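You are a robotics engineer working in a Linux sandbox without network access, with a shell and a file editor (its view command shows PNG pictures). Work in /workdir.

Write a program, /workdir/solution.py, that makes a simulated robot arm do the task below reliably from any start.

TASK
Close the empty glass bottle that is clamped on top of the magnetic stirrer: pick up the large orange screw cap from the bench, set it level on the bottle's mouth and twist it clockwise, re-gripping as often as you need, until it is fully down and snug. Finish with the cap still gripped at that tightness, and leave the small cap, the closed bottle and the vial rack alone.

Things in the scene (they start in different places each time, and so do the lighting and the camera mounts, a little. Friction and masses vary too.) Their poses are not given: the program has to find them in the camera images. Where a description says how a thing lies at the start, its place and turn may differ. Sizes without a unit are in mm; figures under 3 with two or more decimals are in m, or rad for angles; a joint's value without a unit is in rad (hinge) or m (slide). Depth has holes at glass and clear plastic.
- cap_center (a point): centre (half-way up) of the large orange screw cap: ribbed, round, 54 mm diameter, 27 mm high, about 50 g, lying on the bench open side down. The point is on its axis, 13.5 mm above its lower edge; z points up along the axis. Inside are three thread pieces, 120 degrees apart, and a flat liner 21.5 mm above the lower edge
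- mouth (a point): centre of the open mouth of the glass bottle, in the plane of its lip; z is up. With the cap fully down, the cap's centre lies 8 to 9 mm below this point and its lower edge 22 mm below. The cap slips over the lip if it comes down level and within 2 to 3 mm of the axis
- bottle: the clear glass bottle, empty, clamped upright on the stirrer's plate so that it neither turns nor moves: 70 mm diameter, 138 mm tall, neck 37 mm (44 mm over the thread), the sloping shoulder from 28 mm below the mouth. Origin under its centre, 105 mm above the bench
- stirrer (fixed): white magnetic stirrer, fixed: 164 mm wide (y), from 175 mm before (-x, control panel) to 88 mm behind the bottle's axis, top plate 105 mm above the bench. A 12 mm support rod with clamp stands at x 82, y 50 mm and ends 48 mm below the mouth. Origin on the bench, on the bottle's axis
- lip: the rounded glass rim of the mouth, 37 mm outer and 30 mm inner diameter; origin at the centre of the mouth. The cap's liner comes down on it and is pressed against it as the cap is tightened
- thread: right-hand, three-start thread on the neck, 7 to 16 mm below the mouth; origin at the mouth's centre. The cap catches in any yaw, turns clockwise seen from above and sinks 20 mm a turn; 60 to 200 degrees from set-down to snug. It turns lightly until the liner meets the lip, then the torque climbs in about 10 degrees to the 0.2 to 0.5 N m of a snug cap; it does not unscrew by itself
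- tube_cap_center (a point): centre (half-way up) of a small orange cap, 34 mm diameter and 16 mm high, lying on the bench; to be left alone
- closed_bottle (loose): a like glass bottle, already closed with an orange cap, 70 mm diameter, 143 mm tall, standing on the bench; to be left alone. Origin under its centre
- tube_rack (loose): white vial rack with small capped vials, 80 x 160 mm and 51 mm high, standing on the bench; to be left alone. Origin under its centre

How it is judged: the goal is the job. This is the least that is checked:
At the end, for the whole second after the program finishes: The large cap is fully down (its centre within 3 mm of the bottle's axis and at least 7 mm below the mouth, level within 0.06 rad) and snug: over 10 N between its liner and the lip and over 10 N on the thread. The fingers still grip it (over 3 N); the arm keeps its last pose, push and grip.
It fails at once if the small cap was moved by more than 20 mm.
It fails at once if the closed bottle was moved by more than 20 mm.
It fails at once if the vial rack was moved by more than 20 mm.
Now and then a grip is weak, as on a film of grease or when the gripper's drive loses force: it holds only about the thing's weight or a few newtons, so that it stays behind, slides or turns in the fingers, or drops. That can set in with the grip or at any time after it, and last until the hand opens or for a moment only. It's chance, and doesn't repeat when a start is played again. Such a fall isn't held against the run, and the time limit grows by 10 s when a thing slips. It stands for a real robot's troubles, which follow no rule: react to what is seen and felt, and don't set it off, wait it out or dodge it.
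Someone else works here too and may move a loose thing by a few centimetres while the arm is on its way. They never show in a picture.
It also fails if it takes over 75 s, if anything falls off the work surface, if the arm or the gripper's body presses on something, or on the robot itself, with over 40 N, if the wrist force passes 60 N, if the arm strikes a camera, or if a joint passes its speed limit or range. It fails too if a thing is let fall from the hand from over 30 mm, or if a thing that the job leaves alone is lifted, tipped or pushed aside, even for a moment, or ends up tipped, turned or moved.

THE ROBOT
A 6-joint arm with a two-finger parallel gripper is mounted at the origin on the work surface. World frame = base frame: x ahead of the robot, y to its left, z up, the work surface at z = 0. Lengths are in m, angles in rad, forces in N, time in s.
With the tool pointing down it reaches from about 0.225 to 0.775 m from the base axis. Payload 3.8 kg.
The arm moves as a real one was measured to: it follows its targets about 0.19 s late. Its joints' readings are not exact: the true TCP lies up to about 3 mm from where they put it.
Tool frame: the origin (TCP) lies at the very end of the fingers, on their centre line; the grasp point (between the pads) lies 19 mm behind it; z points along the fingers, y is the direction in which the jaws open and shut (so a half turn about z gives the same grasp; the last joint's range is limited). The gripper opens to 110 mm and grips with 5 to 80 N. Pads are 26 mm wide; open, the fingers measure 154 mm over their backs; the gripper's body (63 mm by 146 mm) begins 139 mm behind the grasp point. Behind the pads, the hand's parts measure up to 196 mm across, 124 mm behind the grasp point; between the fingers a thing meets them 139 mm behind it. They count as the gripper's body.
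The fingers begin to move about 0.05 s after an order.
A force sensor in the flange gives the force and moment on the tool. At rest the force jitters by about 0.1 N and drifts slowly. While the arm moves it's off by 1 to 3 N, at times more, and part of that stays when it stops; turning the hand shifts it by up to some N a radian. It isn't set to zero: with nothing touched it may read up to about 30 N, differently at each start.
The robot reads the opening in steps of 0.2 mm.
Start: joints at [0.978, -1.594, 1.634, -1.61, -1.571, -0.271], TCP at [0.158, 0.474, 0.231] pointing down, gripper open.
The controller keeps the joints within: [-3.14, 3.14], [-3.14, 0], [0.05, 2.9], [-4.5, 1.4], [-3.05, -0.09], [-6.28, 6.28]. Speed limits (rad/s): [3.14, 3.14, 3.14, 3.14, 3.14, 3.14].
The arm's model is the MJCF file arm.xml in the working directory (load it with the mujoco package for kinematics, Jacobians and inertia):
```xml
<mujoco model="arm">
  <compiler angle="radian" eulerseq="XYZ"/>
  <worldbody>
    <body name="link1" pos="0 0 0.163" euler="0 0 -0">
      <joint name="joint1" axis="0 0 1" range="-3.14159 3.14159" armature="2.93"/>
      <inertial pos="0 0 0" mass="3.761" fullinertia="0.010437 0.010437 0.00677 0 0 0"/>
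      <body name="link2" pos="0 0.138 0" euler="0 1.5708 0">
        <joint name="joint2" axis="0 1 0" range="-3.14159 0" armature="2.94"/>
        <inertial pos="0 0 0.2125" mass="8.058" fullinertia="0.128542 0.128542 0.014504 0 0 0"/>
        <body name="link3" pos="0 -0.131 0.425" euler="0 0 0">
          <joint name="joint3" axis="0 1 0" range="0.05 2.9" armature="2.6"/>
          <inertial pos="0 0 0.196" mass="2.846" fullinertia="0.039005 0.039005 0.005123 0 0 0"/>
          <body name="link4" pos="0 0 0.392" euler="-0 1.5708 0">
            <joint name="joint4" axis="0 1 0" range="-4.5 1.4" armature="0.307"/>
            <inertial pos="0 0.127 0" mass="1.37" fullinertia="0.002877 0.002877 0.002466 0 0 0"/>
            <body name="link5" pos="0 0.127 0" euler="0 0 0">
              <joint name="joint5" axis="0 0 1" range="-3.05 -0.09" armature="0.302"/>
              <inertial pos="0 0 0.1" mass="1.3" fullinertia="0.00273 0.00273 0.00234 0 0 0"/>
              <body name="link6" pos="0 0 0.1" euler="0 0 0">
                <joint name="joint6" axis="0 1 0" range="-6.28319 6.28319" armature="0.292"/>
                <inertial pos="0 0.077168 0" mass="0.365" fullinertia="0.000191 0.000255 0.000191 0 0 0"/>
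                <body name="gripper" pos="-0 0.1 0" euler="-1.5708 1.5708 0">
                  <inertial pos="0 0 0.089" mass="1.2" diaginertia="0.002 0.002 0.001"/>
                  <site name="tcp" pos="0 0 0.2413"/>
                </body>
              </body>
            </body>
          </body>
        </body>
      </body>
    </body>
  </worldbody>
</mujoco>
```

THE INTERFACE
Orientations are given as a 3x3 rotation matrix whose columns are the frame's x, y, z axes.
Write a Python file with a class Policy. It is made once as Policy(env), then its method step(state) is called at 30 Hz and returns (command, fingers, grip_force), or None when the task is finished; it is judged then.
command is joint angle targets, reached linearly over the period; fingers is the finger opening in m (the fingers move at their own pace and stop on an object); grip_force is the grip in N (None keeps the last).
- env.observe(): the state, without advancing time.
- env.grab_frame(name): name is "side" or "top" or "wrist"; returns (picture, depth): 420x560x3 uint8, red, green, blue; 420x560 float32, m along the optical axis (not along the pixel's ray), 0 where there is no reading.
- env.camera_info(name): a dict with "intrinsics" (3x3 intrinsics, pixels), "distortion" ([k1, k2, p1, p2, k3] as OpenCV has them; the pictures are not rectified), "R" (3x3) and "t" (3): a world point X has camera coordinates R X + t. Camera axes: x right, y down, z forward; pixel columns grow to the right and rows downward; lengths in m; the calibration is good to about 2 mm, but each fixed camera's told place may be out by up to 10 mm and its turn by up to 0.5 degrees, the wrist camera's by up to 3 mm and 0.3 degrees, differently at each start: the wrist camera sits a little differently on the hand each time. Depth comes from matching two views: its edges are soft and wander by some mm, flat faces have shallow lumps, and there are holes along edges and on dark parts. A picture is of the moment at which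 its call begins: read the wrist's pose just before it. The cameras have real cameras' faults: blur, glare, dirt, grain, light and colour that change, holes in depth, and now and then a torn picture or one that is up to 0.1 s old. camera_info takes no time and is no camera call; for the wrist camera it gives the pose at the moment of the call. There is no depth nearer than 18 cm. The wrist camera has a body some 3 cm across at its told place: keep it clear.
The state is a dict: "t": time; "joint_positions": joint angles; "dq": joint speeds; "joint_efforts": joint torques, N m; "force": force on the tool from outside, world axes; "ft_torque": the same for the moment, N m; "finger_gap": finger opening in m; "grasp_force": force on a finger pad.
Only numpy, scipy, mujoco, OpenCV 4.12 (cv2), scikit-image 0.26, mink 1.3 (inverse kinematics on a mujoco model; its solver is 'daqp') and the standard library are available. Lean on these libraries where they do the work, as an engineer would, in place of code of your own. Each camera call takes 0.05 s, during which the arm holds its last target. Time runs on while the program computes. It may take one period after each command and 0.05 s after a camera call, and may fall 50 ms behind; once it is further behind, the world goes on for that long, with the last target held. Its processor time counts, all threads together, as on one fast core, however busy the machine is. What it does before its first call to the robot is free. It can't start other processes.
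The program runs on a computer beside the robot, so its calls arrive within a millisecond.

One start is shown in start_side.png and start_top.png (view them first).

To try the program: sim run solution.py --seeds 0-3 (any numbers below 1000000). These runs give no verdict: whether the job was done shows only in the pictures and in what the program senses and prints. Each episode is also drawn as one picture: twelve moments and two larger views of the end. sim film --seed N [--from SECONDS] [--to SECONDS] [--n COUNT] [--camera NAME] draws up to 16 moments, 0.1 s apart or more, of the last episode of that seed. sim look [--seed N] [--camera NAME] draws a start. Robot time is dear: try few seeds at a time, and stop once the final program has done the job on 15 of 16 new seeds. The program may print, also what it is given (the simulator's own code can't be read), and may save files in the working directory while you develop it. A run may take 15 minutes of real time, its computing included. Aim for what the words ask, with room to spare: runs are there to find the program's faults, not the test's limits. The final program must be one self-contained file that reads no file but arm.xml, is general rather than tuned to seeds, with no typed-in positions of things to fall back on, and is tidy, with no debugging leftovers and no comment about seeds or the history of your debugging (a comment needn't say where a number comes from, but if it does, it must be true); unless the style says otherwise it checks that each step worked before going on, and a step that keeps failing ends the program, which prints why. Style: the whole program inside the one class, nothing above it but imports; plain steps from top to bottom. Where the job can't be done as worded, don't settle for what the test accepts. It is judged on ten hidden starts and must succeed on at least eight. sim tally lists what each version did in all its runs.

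View /workdir/start_side.png

View /workdir/start_top.png

```bash
cd /workdir; ls -la; cat arm.xml | head -5; sim --help; nproc; python -V
```

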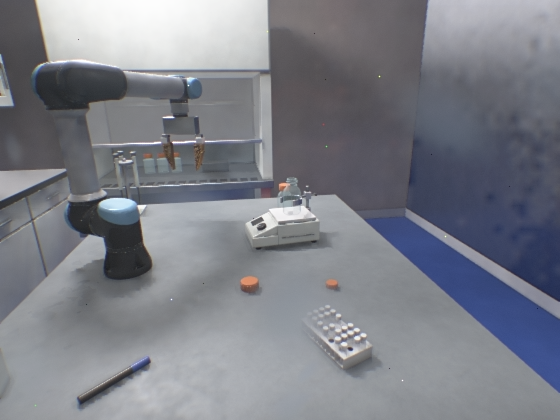

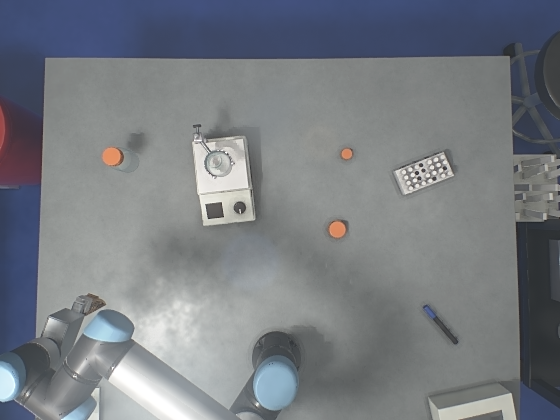

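```text
total 500
drwxr-xr-x  3 agent agent   4096 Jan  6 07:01 .
drwxr-xr-x 23 root  root    4096 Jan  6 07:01 ..
-rw-r--r--  1 agent agent   1907 Jan  1  1970 arm.xml
drwxr-xr-x  2 agent agent   4096 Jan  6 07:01 pics
-rw-r--r--  1 agent agent 255507 Jan  1  1970 start_side.png
-rw-r--r--  1 agent agent 234197 Jan  1  1970 start_top.png
<mujoco model="arm">
  <compiler angle="radian" eulerseq="XYZ"/>
  <worldbody>
    <body name="link1" pos="0 0 0.163" euler="0 0 -0">
      <joint name="joint1" axis="0 0 1" range="-3.14159 3.14159" armature="2.93"/>
usage: sim [-h] {run,look,film,tally} ...

positional arguments:
  {run,look,film,tally}

options:
  -h, --help            show this help message and exit
4
Python 3.13.15
```

```bash
cd /workdir; sim run --help; sim look --help; sim film --help; sim tally; ls pics; for s in 1 2 3 4 5 6; do sim look --seed $s --camera top; done; sim look --seed 1 --camera wrist
```

```text
usage: sim run [-h] [--seeds SEEDS] [--film] program

positional arguments:
  program

options:
  -h, --help     show this help message and exit
  --seeds SEEDS
  --film
usage: sim look [-h] [--seed SEED] [--camera CAMERA]

options:
  -h, --help       show this help message and exit
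  --seed SEED
  --camera CAMERA
usage: sim film [-h] [--seed SEED] [--from START] [--to STOP] [--n N]
                [--camera CAMERA]

options:
  -h, --help       show this help message and exit
  --seed SEED
  --from START
  --to STOP
  --n N
  --camera CAMERA
no runs yet
picture: /workdir/pics/look_1.png
picture: /workdir/pics/look_2.png
picture: /workdir/pics/look_3.png
picture: /workdir/pics/look_4.png
picture: /workdir/pics/look_5.png
picture: /workdir/pics/look_6.png
picture: /workdir/pics/look_7.png
```

```bash
cd /workdir; python -c "
import cv2,numpy as np
im=[cv2.imread(f'pics/look_{i}.png') for i in range(1,8)]
print([i.shape for i in im])
cv2.imwrite('m.png',np.vstack([np.hstack(im[:3]),np.hstack(im[3:6])]))"
```

View /workdir/m.png

View /workdir/pics/look_7.png

```text
[(420, 560, 3), (420, 560, 3), (420, 560, 3), (420, 560, 3), (420, 560, 3), (420, 560, 3), (420, 560, 3)]
```

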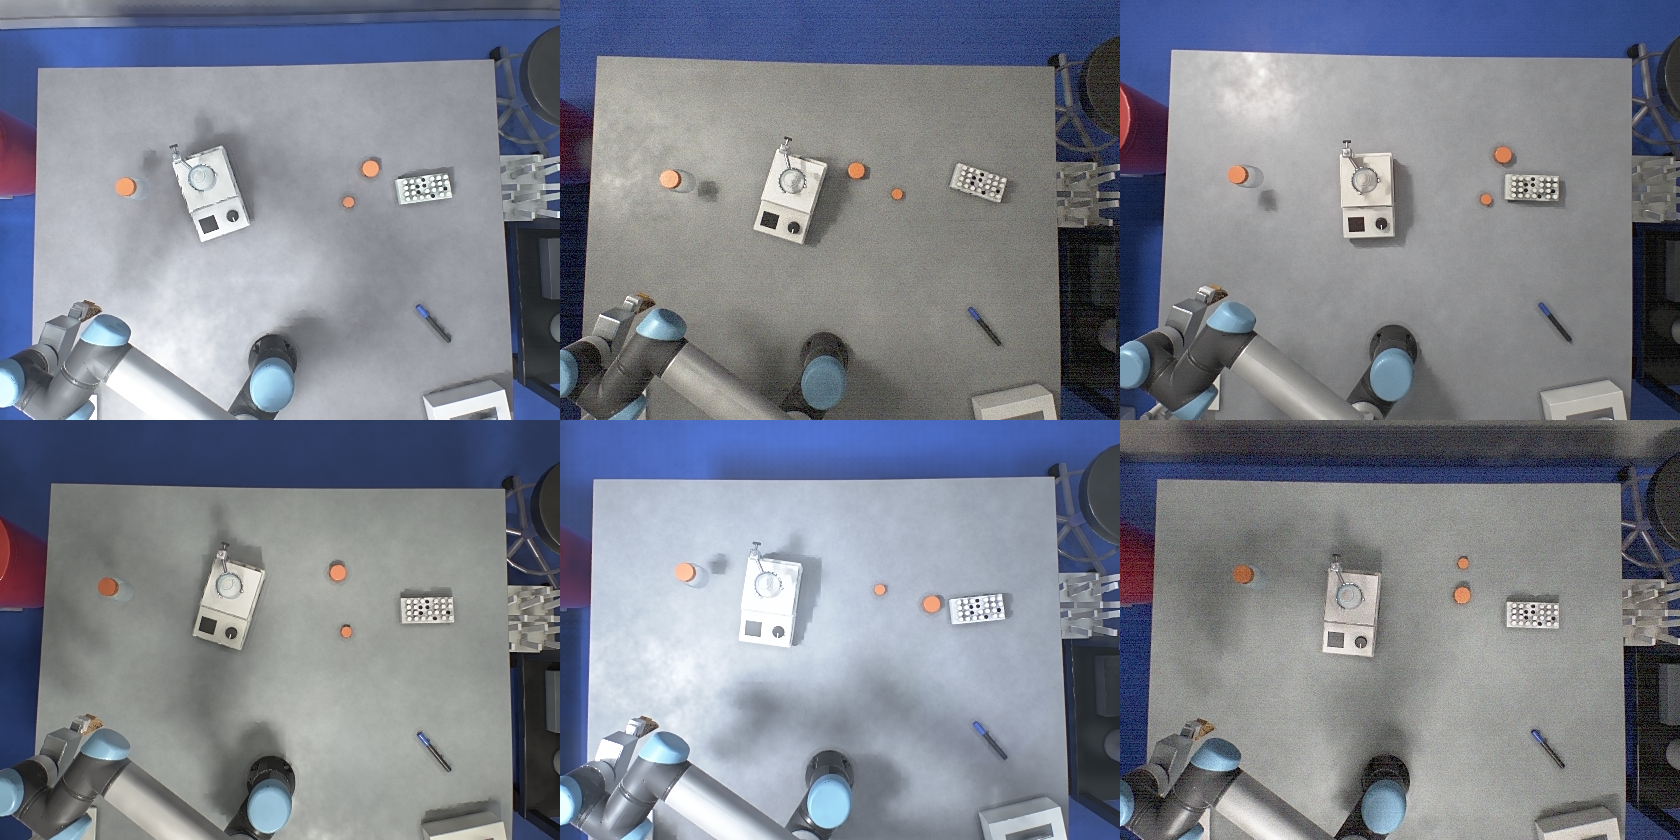

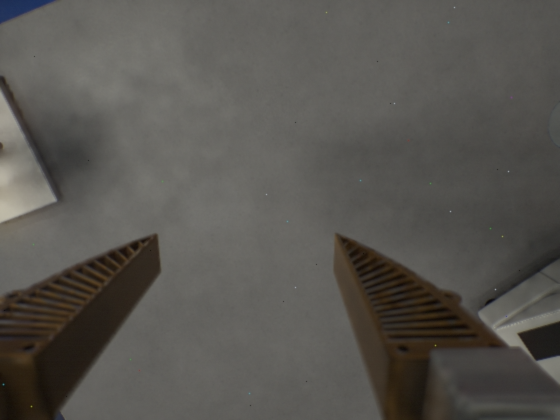

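```bash
cd /workdir; mkdir -p d; cat > probe0.py <<'E'
import numpy as np, pickle, mujoco, os, time
class Policy:
    def __init__(s, env):
        s.env=env
    def step(s, st):
        e=s.env; out={'st':st}
        for n in ('top','side','wrist'):
            out[n]=(e.camera_info(n),[e.grab_frame(n) for _ in range(3)])
        pickle.dump(out,open(f'/workdir/d/p0_{len(os.listdir("/workdir/d"))}.pkl','wb'))
        m=mujoco.MjModel.from_xml_path('arm.xml'); d=mujoco.MjData(m); d.qpos[:]=st['joint_positions']; mujoco.mj_forward(m,d)
        R=d.site_xmat[0].reshape(3,3); p=d.site_xpos[0]
        np.set_printoptions(precision=4,suppress=True)
        print(st); print(R,p)
        for n in ('top','side','wrist'):
            c=out[n][0]; print(n,c, -np.array(c['R']).T@c['t'])
        c=out['wrist'][0]; print(R.T@np.array(c['R']).T, R.T@(-np.array(c['R']).T@c['t']-p))
        return None
E
sim run probe0.py --seeds 1-2
```

```text
seed 1: ran (1.75 s)
  peaks (forces smoothed over 0.04 s; joint_speed as a share of its limit): {'wrist_N': 0.03, 'joint_speed': 0.0}
  printed:
    {'t': 0.0, 'joint_positions': array([ 0.9777, -1.5943,  1.6338, -1.6103, -1.5708, -0.2713]), 'dq': array([-0.0005,  0.0005, -0.0022, -0.0001,  0.0027,  0.0024]), 'joint_efforts': array([  0.0096, -23.3905, -24.567 ,  -2.8228,   0.0026,   0.0084]), 'force': array([ 1.0725, -7.1304, -3.1964]), 'ft_torque': array([ 0.0119, -0.0334,  0.0865]), 'grasp_force': 0.0, 'finger_gap': 0.110504}
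    [[-0.3163 -0.9487 -0.    ]
     [-0.9487  0.3163  0.    ]
     [ 0.      0.     -1.    ]] [0.1581 0.4743 0.2311]
    top {'intrinsics': array([[426.3875,   0.    , 272.7625],
           [  0.    , 426.3875, 183.5125],
           [  0.    ,   0.    ,   1.    ]]), 'distortion': array([ 0.16, -0.22,  0.  ,  0.  ,  0.  ]), 'R': array([[-0.02  , -0.9998, -0.0052],
           [-0.9968,  0.0203, -0.0769],
           [ 0.077 ,  0.0037, -0.997 ]]), 't': array([0.0129, 0.5426, 1.3619])} [ 0.4363 -0.0031  1.3996]
    side {'intrinsics': array([[343.3588,   0.    , 282.2037],
           [  0.    , 342.9213, 209.5175],
           [  0.    ,   0.    ,   1.    ]]), 'distortion': array([-0.0541,  0.0611, -0.001 , -0.0001, -0.0206]), 'R': array([[ 0.9852, -0.1691, -0.0274],
           [-0.0814, -0.3213, -0.9435],
           [ 0.1508,  0.9318, -0.3303]]), 't': array([-0.5305,  0.1852,  1.1204])} [ 0.3688 -1.0742  0.5302]
    wrist {'intrinsics': array([[376.425 ,   0.    , 279.5   ],
           [  0.    , 374.8383, 209.5   ],
           [  0.    ,   0.    ,   1.    ]]), 'distortion': array([-0.0883,  0.055 ,  0.    ,  0.    ,  0.    ]), 'R': array([[ 0.9489, -0.3155, -0.0013],
           [-0.3049, -0.9181,  0.253 ],
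           [-0.081 , -0.2397, -0.9675]]), 't': array([-0.0197,  0.4514,  0.5856])} [0.2038 0.5486 0.4524]
    [[-0.0008  0.9675  0.253 ]
     [-1.     -0.0011  0.001 ]
     [ 0.0013 -0.253   0.9675]] [-0.0849 -0.0199 -0.2213]
seed 2: ran (1.75 s)
  peaks (forces smoothed over 0.04 s; joint_speed as a share of its limit): {'wrist_N': 0.03, 'joint_speed': 0.0}
  printed:
    {'t': 0.0, 'joint_positions': array([ 0.9778, -1.5943,  1.6338, -1.6103, -1.5708, -0.2712]), 'dq': array([-0.0008, -0.0011,  0.0016,  0.0009,  0.0015, -0.0017]), 'joint_efforts': array([  0.0077, -23.3984, -24.5718,  -2.8243,  -0.0065,  -0.0065]), 'force': array([ -0.293 ,  -2.6546, -10.6509]), 'ft_torque': array([-0.0482, -0.1494,  0.0393]), 'grasp_force': 0.0, 'finger_gap': 0.110504}
    [[-0.3163 -0.9487 -0.    ]
     [-0.9487  0.3163 -0.0001]
     [ 0.0001 -0.     -1.    ]] [0.1581 0.4743 0.2311]
    top {'intrinsics': array([[426.3875,   0.    , 272.7625],
           [  0.    , 426.3875, 183.5125],
           [  0.    ,   0.    ,   1.    ]]), 'distortion': array([ 0.16, -0.22,  0.  ,  0.  ,  0.  ]), 'R': array([[ 0.014 , -0.9996,  0.023 ],
           [-0.9971, -0.0156, -0.0744],
           [ 0.0747, -0.0219, -0.997 ]]), 't': array([-0.0268,  0.5549,  1.3717])} [0.4512 0.0119 1.4094]
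    side {'intrinsics': array([[343.3588,   0.    , 282.2037],
           [  0.    , 342.9213, 209.5175],
           [  0.    ,   0.    ,   1.    ]]), 'distortion': array([-0.0541,  0.0611, -0.001 , -0.0001, -0.0206]), 'R': array([[ 0.9855, -0.1692,  0.0149],
           [-0.0451, -0.3452, -0.9375],
           [ 0.1638,  0.9232, -0.3478]]), 't': array([-0.5498,  0.1661,  1.118 ])} [ 0.3662 -1.0678  0.5527]
    wrist {'intrinsics': array([[376.425 ,   0.    , 279.5   ],
           [  0.    , 374.8383, 209.5   ],
           [  0.    ,   0.    ,   1.    ]]), 'distortion': array([-0.0883,  0.055 ,  0.    ,  0.    ,  0.    ]), 'R': array([[ 0.9489, -0.3155, -0.0013],
           [-0.3049, -0.9181,  0.253 ],
           [-0.081 , -0.2397, -0.9675]]), 't': array([-0.0197,  0.4514,  0.5856])} [0.2038 0.5486 0.4524]
    [[-0.0008  0.9675  0.253 ]
     [-1.     -0.0011  0.0011]
     [ 0.0013 -0.253   0.9675]] [-0.0849 -0.0199 -0.2213]
2 run
```

```bash
cd /workdir; cat > v0.py <<'E'
import pickle,cv2,numpy as np
def cloud(c,dep):
    K=c['intrinsics'];u,v=np.meshgrid(np.arange(560.),np.arange(420.))
    n=cv2.undistortPoints(np.stack([u,v],-1).reshape(-1,1,2),K,c['distortion']).reshape(420,560,2)
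    P=np.dstack([n,np.ones((420,560))])*dep[...,None]
    return (P-c['t'])@c['R']
if __name__=='__main__':
  rows=[]
  for i in (0,1):
    o=pickle.load(open(f'd/p0_{i}.pkl','rb')); r=[]
    for n in ('top','side'):
        c,fr=o[n]; im,dep=fr[0]; X=cloud(c,dep)
        h=cv2.applyColorMap(np.clip((X[...,2]+.02)/.2*255,0,255).astype(np.uint8),cv2.COLORMAP_TURBO); h[dep==0]=0
        if n=='top': h=h[100:310,90:480]; print(np.percentile(X[100:300,100:460,2][dep[100:300,100:460]>0],[5,25,50,75]))
        else: h=h[150:360,100:490]
        r.append(cv2.resize(h,None,fx=2,fy=2,interpolation=0))
    rows.append(np.hstack(r))
  cv2.imwrite('m.png',np.vstack(rows))
E
python v0.py
```

View /workdir/m.png

```text
[-0.00279122  0.0013345   0.00431097  0.0076508 ]
[-0.01463337 -0.00990112 -0.00642297 -0.00241665]
```

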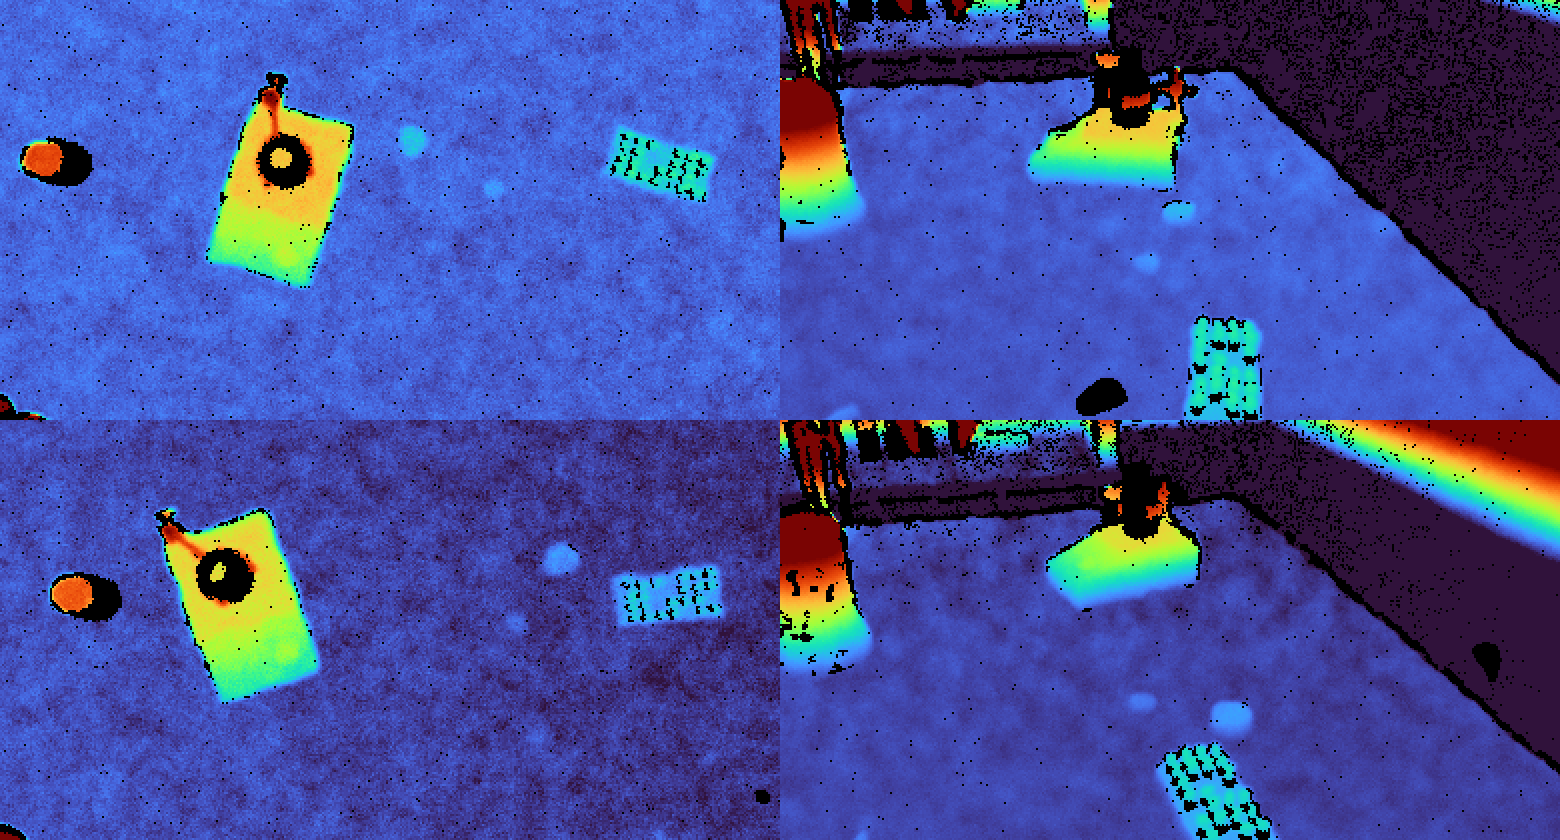

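```bash
cd /workdir; cat > probe1.py <<'E'
import numpy as np, pickle, mujoco, os, cv2
from scipy import ndimage as ndi
from scipy.spatial.transform import Rotation as Rot
class Policy:
    def __init__(s, env):
        s.m=mujoco.MjModel.from_xml_path('arm.xml'); s.d=mujoco.MjData(s.m)
        s.env=env; s.g=s.run(); s.log=[]; s.fr=[]
    def step(s, st):
        s.st=st
        r=next(s.g,None)
        if r is None:
            pickle.dump((s.fr,s.log),open(f'/workdir/d/p1_{len([f for f in os.listdir("/workdir/d") if f[:2]=="p1"])}.pkl','wb')); return None
        s.log.append((st,s.q.copy()))
        return s.q,0.11,20
    def fk(s,q):
        s.d.qpos[:]=q; mujoco.mj_kinematics(s.m,s.d); mujoco.mj_comPos(s.m,s.d)
        return s.d.site_xpos[0].copy(), s.d.site_xmat[0].reshape(3,3).copy()
    def ik(s,p,yaw):
        c,n=np.cos(yaw),np.sin(yaw); R=np.array([[c,n,0],[n,-c,0],[0,0,-1]]); q=s.q.copy(); J=np.zeros((6,6))
        for i in range(10):
            a,B=s.fk(q); e=np.r_[p-a,Rot.from_matrix(R@B.T).as_rotvec()]
            if np.abs(e).max()<1e-6: break
            mujoco.mj_jacSite(s.m,s.d,J[:3],J[3:],0); q+=np.linalg.solve(J,e)
        return q
    def move(s,p,yaw):
        p=np.array(p);p0,y0=s.p,s.y; n=int(30*max(np.linalg.norm(p-p0)/.3,abs(yaw-y0)/1.3,.5))
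        for i in range(1,n+1):
            a=i/n;a=a**3*(10-15*a+6*a*a); s.p=p0+a*(p-p0); s.y=y0+a*(yaw-y0); s.q=s.ik(s.p,s.y); yield 1
        for i in range(15): yield 1
    def shot(s,tag,n='wrist'):
        for k in range(2):
            st=s.env.observe(); c=s.env.camera_info(n); s.fr.append((tag,n,st,c,*s.env.grab_frame(n)))
    def run(s):
        s.q=s.st['joint_positions'].copy(); s.p,_=s.fk(s.q); s.y=s.q[0]-s.q[5]-np.pi
        s.shot('top','top'); s.shot('side','side'); _,_,_,c,im,dep=s.fr[0]
        u,v=np.meshgrid(np.arange(560.),np.arange(420.))
        n=cv2.undistortPoints(np.stack([u,v],-1).reshape(-1,1,2),c['intrinsics'],c['distortion']).reshape(420,560,2)
        ray=np.dstack([n,np.ones((420,560))])@c['R']; o=-c['R'].T@c['t']; X=o+ray*dep[...,None]
        on=lambda z:o+ray*((z-o[2])/ray[...,2:])
        m=(dep>0)&(X[...,2]>.06)&(X[...,2]<.2)&(X[...,0]>.25)&(X[...,0]<.85)&(abs(X[...,1])<.6)
        L,k=ndi.label(m); b=L==1+np.argmax(np.bincount(L.ravel())[1:]); b=ndi.binary_closing(b,iterations=2); h=ndi.binary_fill_holes(b)&~b
        B=on(.15)[h].mean(0); print('bottle',B)
        hsv=cv2.cvtColor(cv2.GaussianBlur(im,(3,3),0),cv2.COLOR_RGB2HSV)
        m=(hsv[...,0]<22)&(hsv[...,0]>3)&(hsv[...,1]>100)&(dep>0)&(X[...,2]<.06)&(X[...,2]>-.02)&(X[...,0]>.25)
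        L,k=ndi.label(m); b=L==1+np.argmax(np.bincount(L.ravel())[1:]); C=on(.025)[b].mean(0); print('cap',C)
        yield from s.move(s.p+[0,0,.08],s.y)
        for y in (-90,-180,-270,-360):
            y=np.radians(y)
            yield from s.move([B[0],B[1],.275],y); s.shot('b_axis')
        for y in (-360,-180):
            y=np.radians(y)
            yield from s.move([B[0]+.085*np.cos(y)+.02*np.sin(y),B[1]+.085*np.sin(y)-.02*np.cos(y),.26],y); s.shot('b_over')
        yield from s.move([C[0],C[1],.28],-np.pi)
        for y in (-180,-360):
            yield from s.move([C[0],C[1],.09],np.radians(y)); s.shot('cap')
E
sim run probe1.py --seeds 1-2
cat > v1.py <<'E'
import pickle,cv2,numpy as np,sys
fr,log=pickle.load(open(f'd/p1_{sys.argv[1]}.pkl','rb'))
T=[]
for tag,n,st,c,im,dep in fr[4::2]:
    h=cv2.applyColorMap(np.clip((dep-.15)/.4*255,0,255).astype(np.uint8),cv2.COLORMAP_TURBO); h[dep==0]=0
    T.append(np.hstack([im[...,::-1],h]))
cv2.imwrite(f'm{sys.argv[1]}.png',np.vstack([np.hstack(T[i:i+2]) for i in range(0,8,2)]))
E
python v1.py 0; python v1.py 1
```

View /workdir/m0.png

View /workdir/m1.png

```text
seed 1: ran (20.73 s)
  peaks (forces smoothed over 0.04 s; joint_speed as a share of its limit): {'wrist_N': 2.93, 'joint_speed': 0.76}
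  printed:
    bottle [0.55453193 0.20979775 0.15      ]
    cap [ 0.58533074 -0.30982224  0.025     ]
seed 2: ran (19.97 s)
  peaks (forces smoothed over 0.04 s; joint_speed as a share of its limit): {'wrist_N': 2.92, 'joint_speed': 0.76}; upsets: ['cap was moved 19 mm at 14.9 s']
  printed:
    bottle [0.55256567 0.10553205 0.15      ]
    cap [ 0.59870716 -0.09422462  0.025     ]
seed 1 drawn, picture: /workdir/pics/film_4_1.png
seed 2 drawn, picture: /workdir/pics/film_4_2.png
2 run
```

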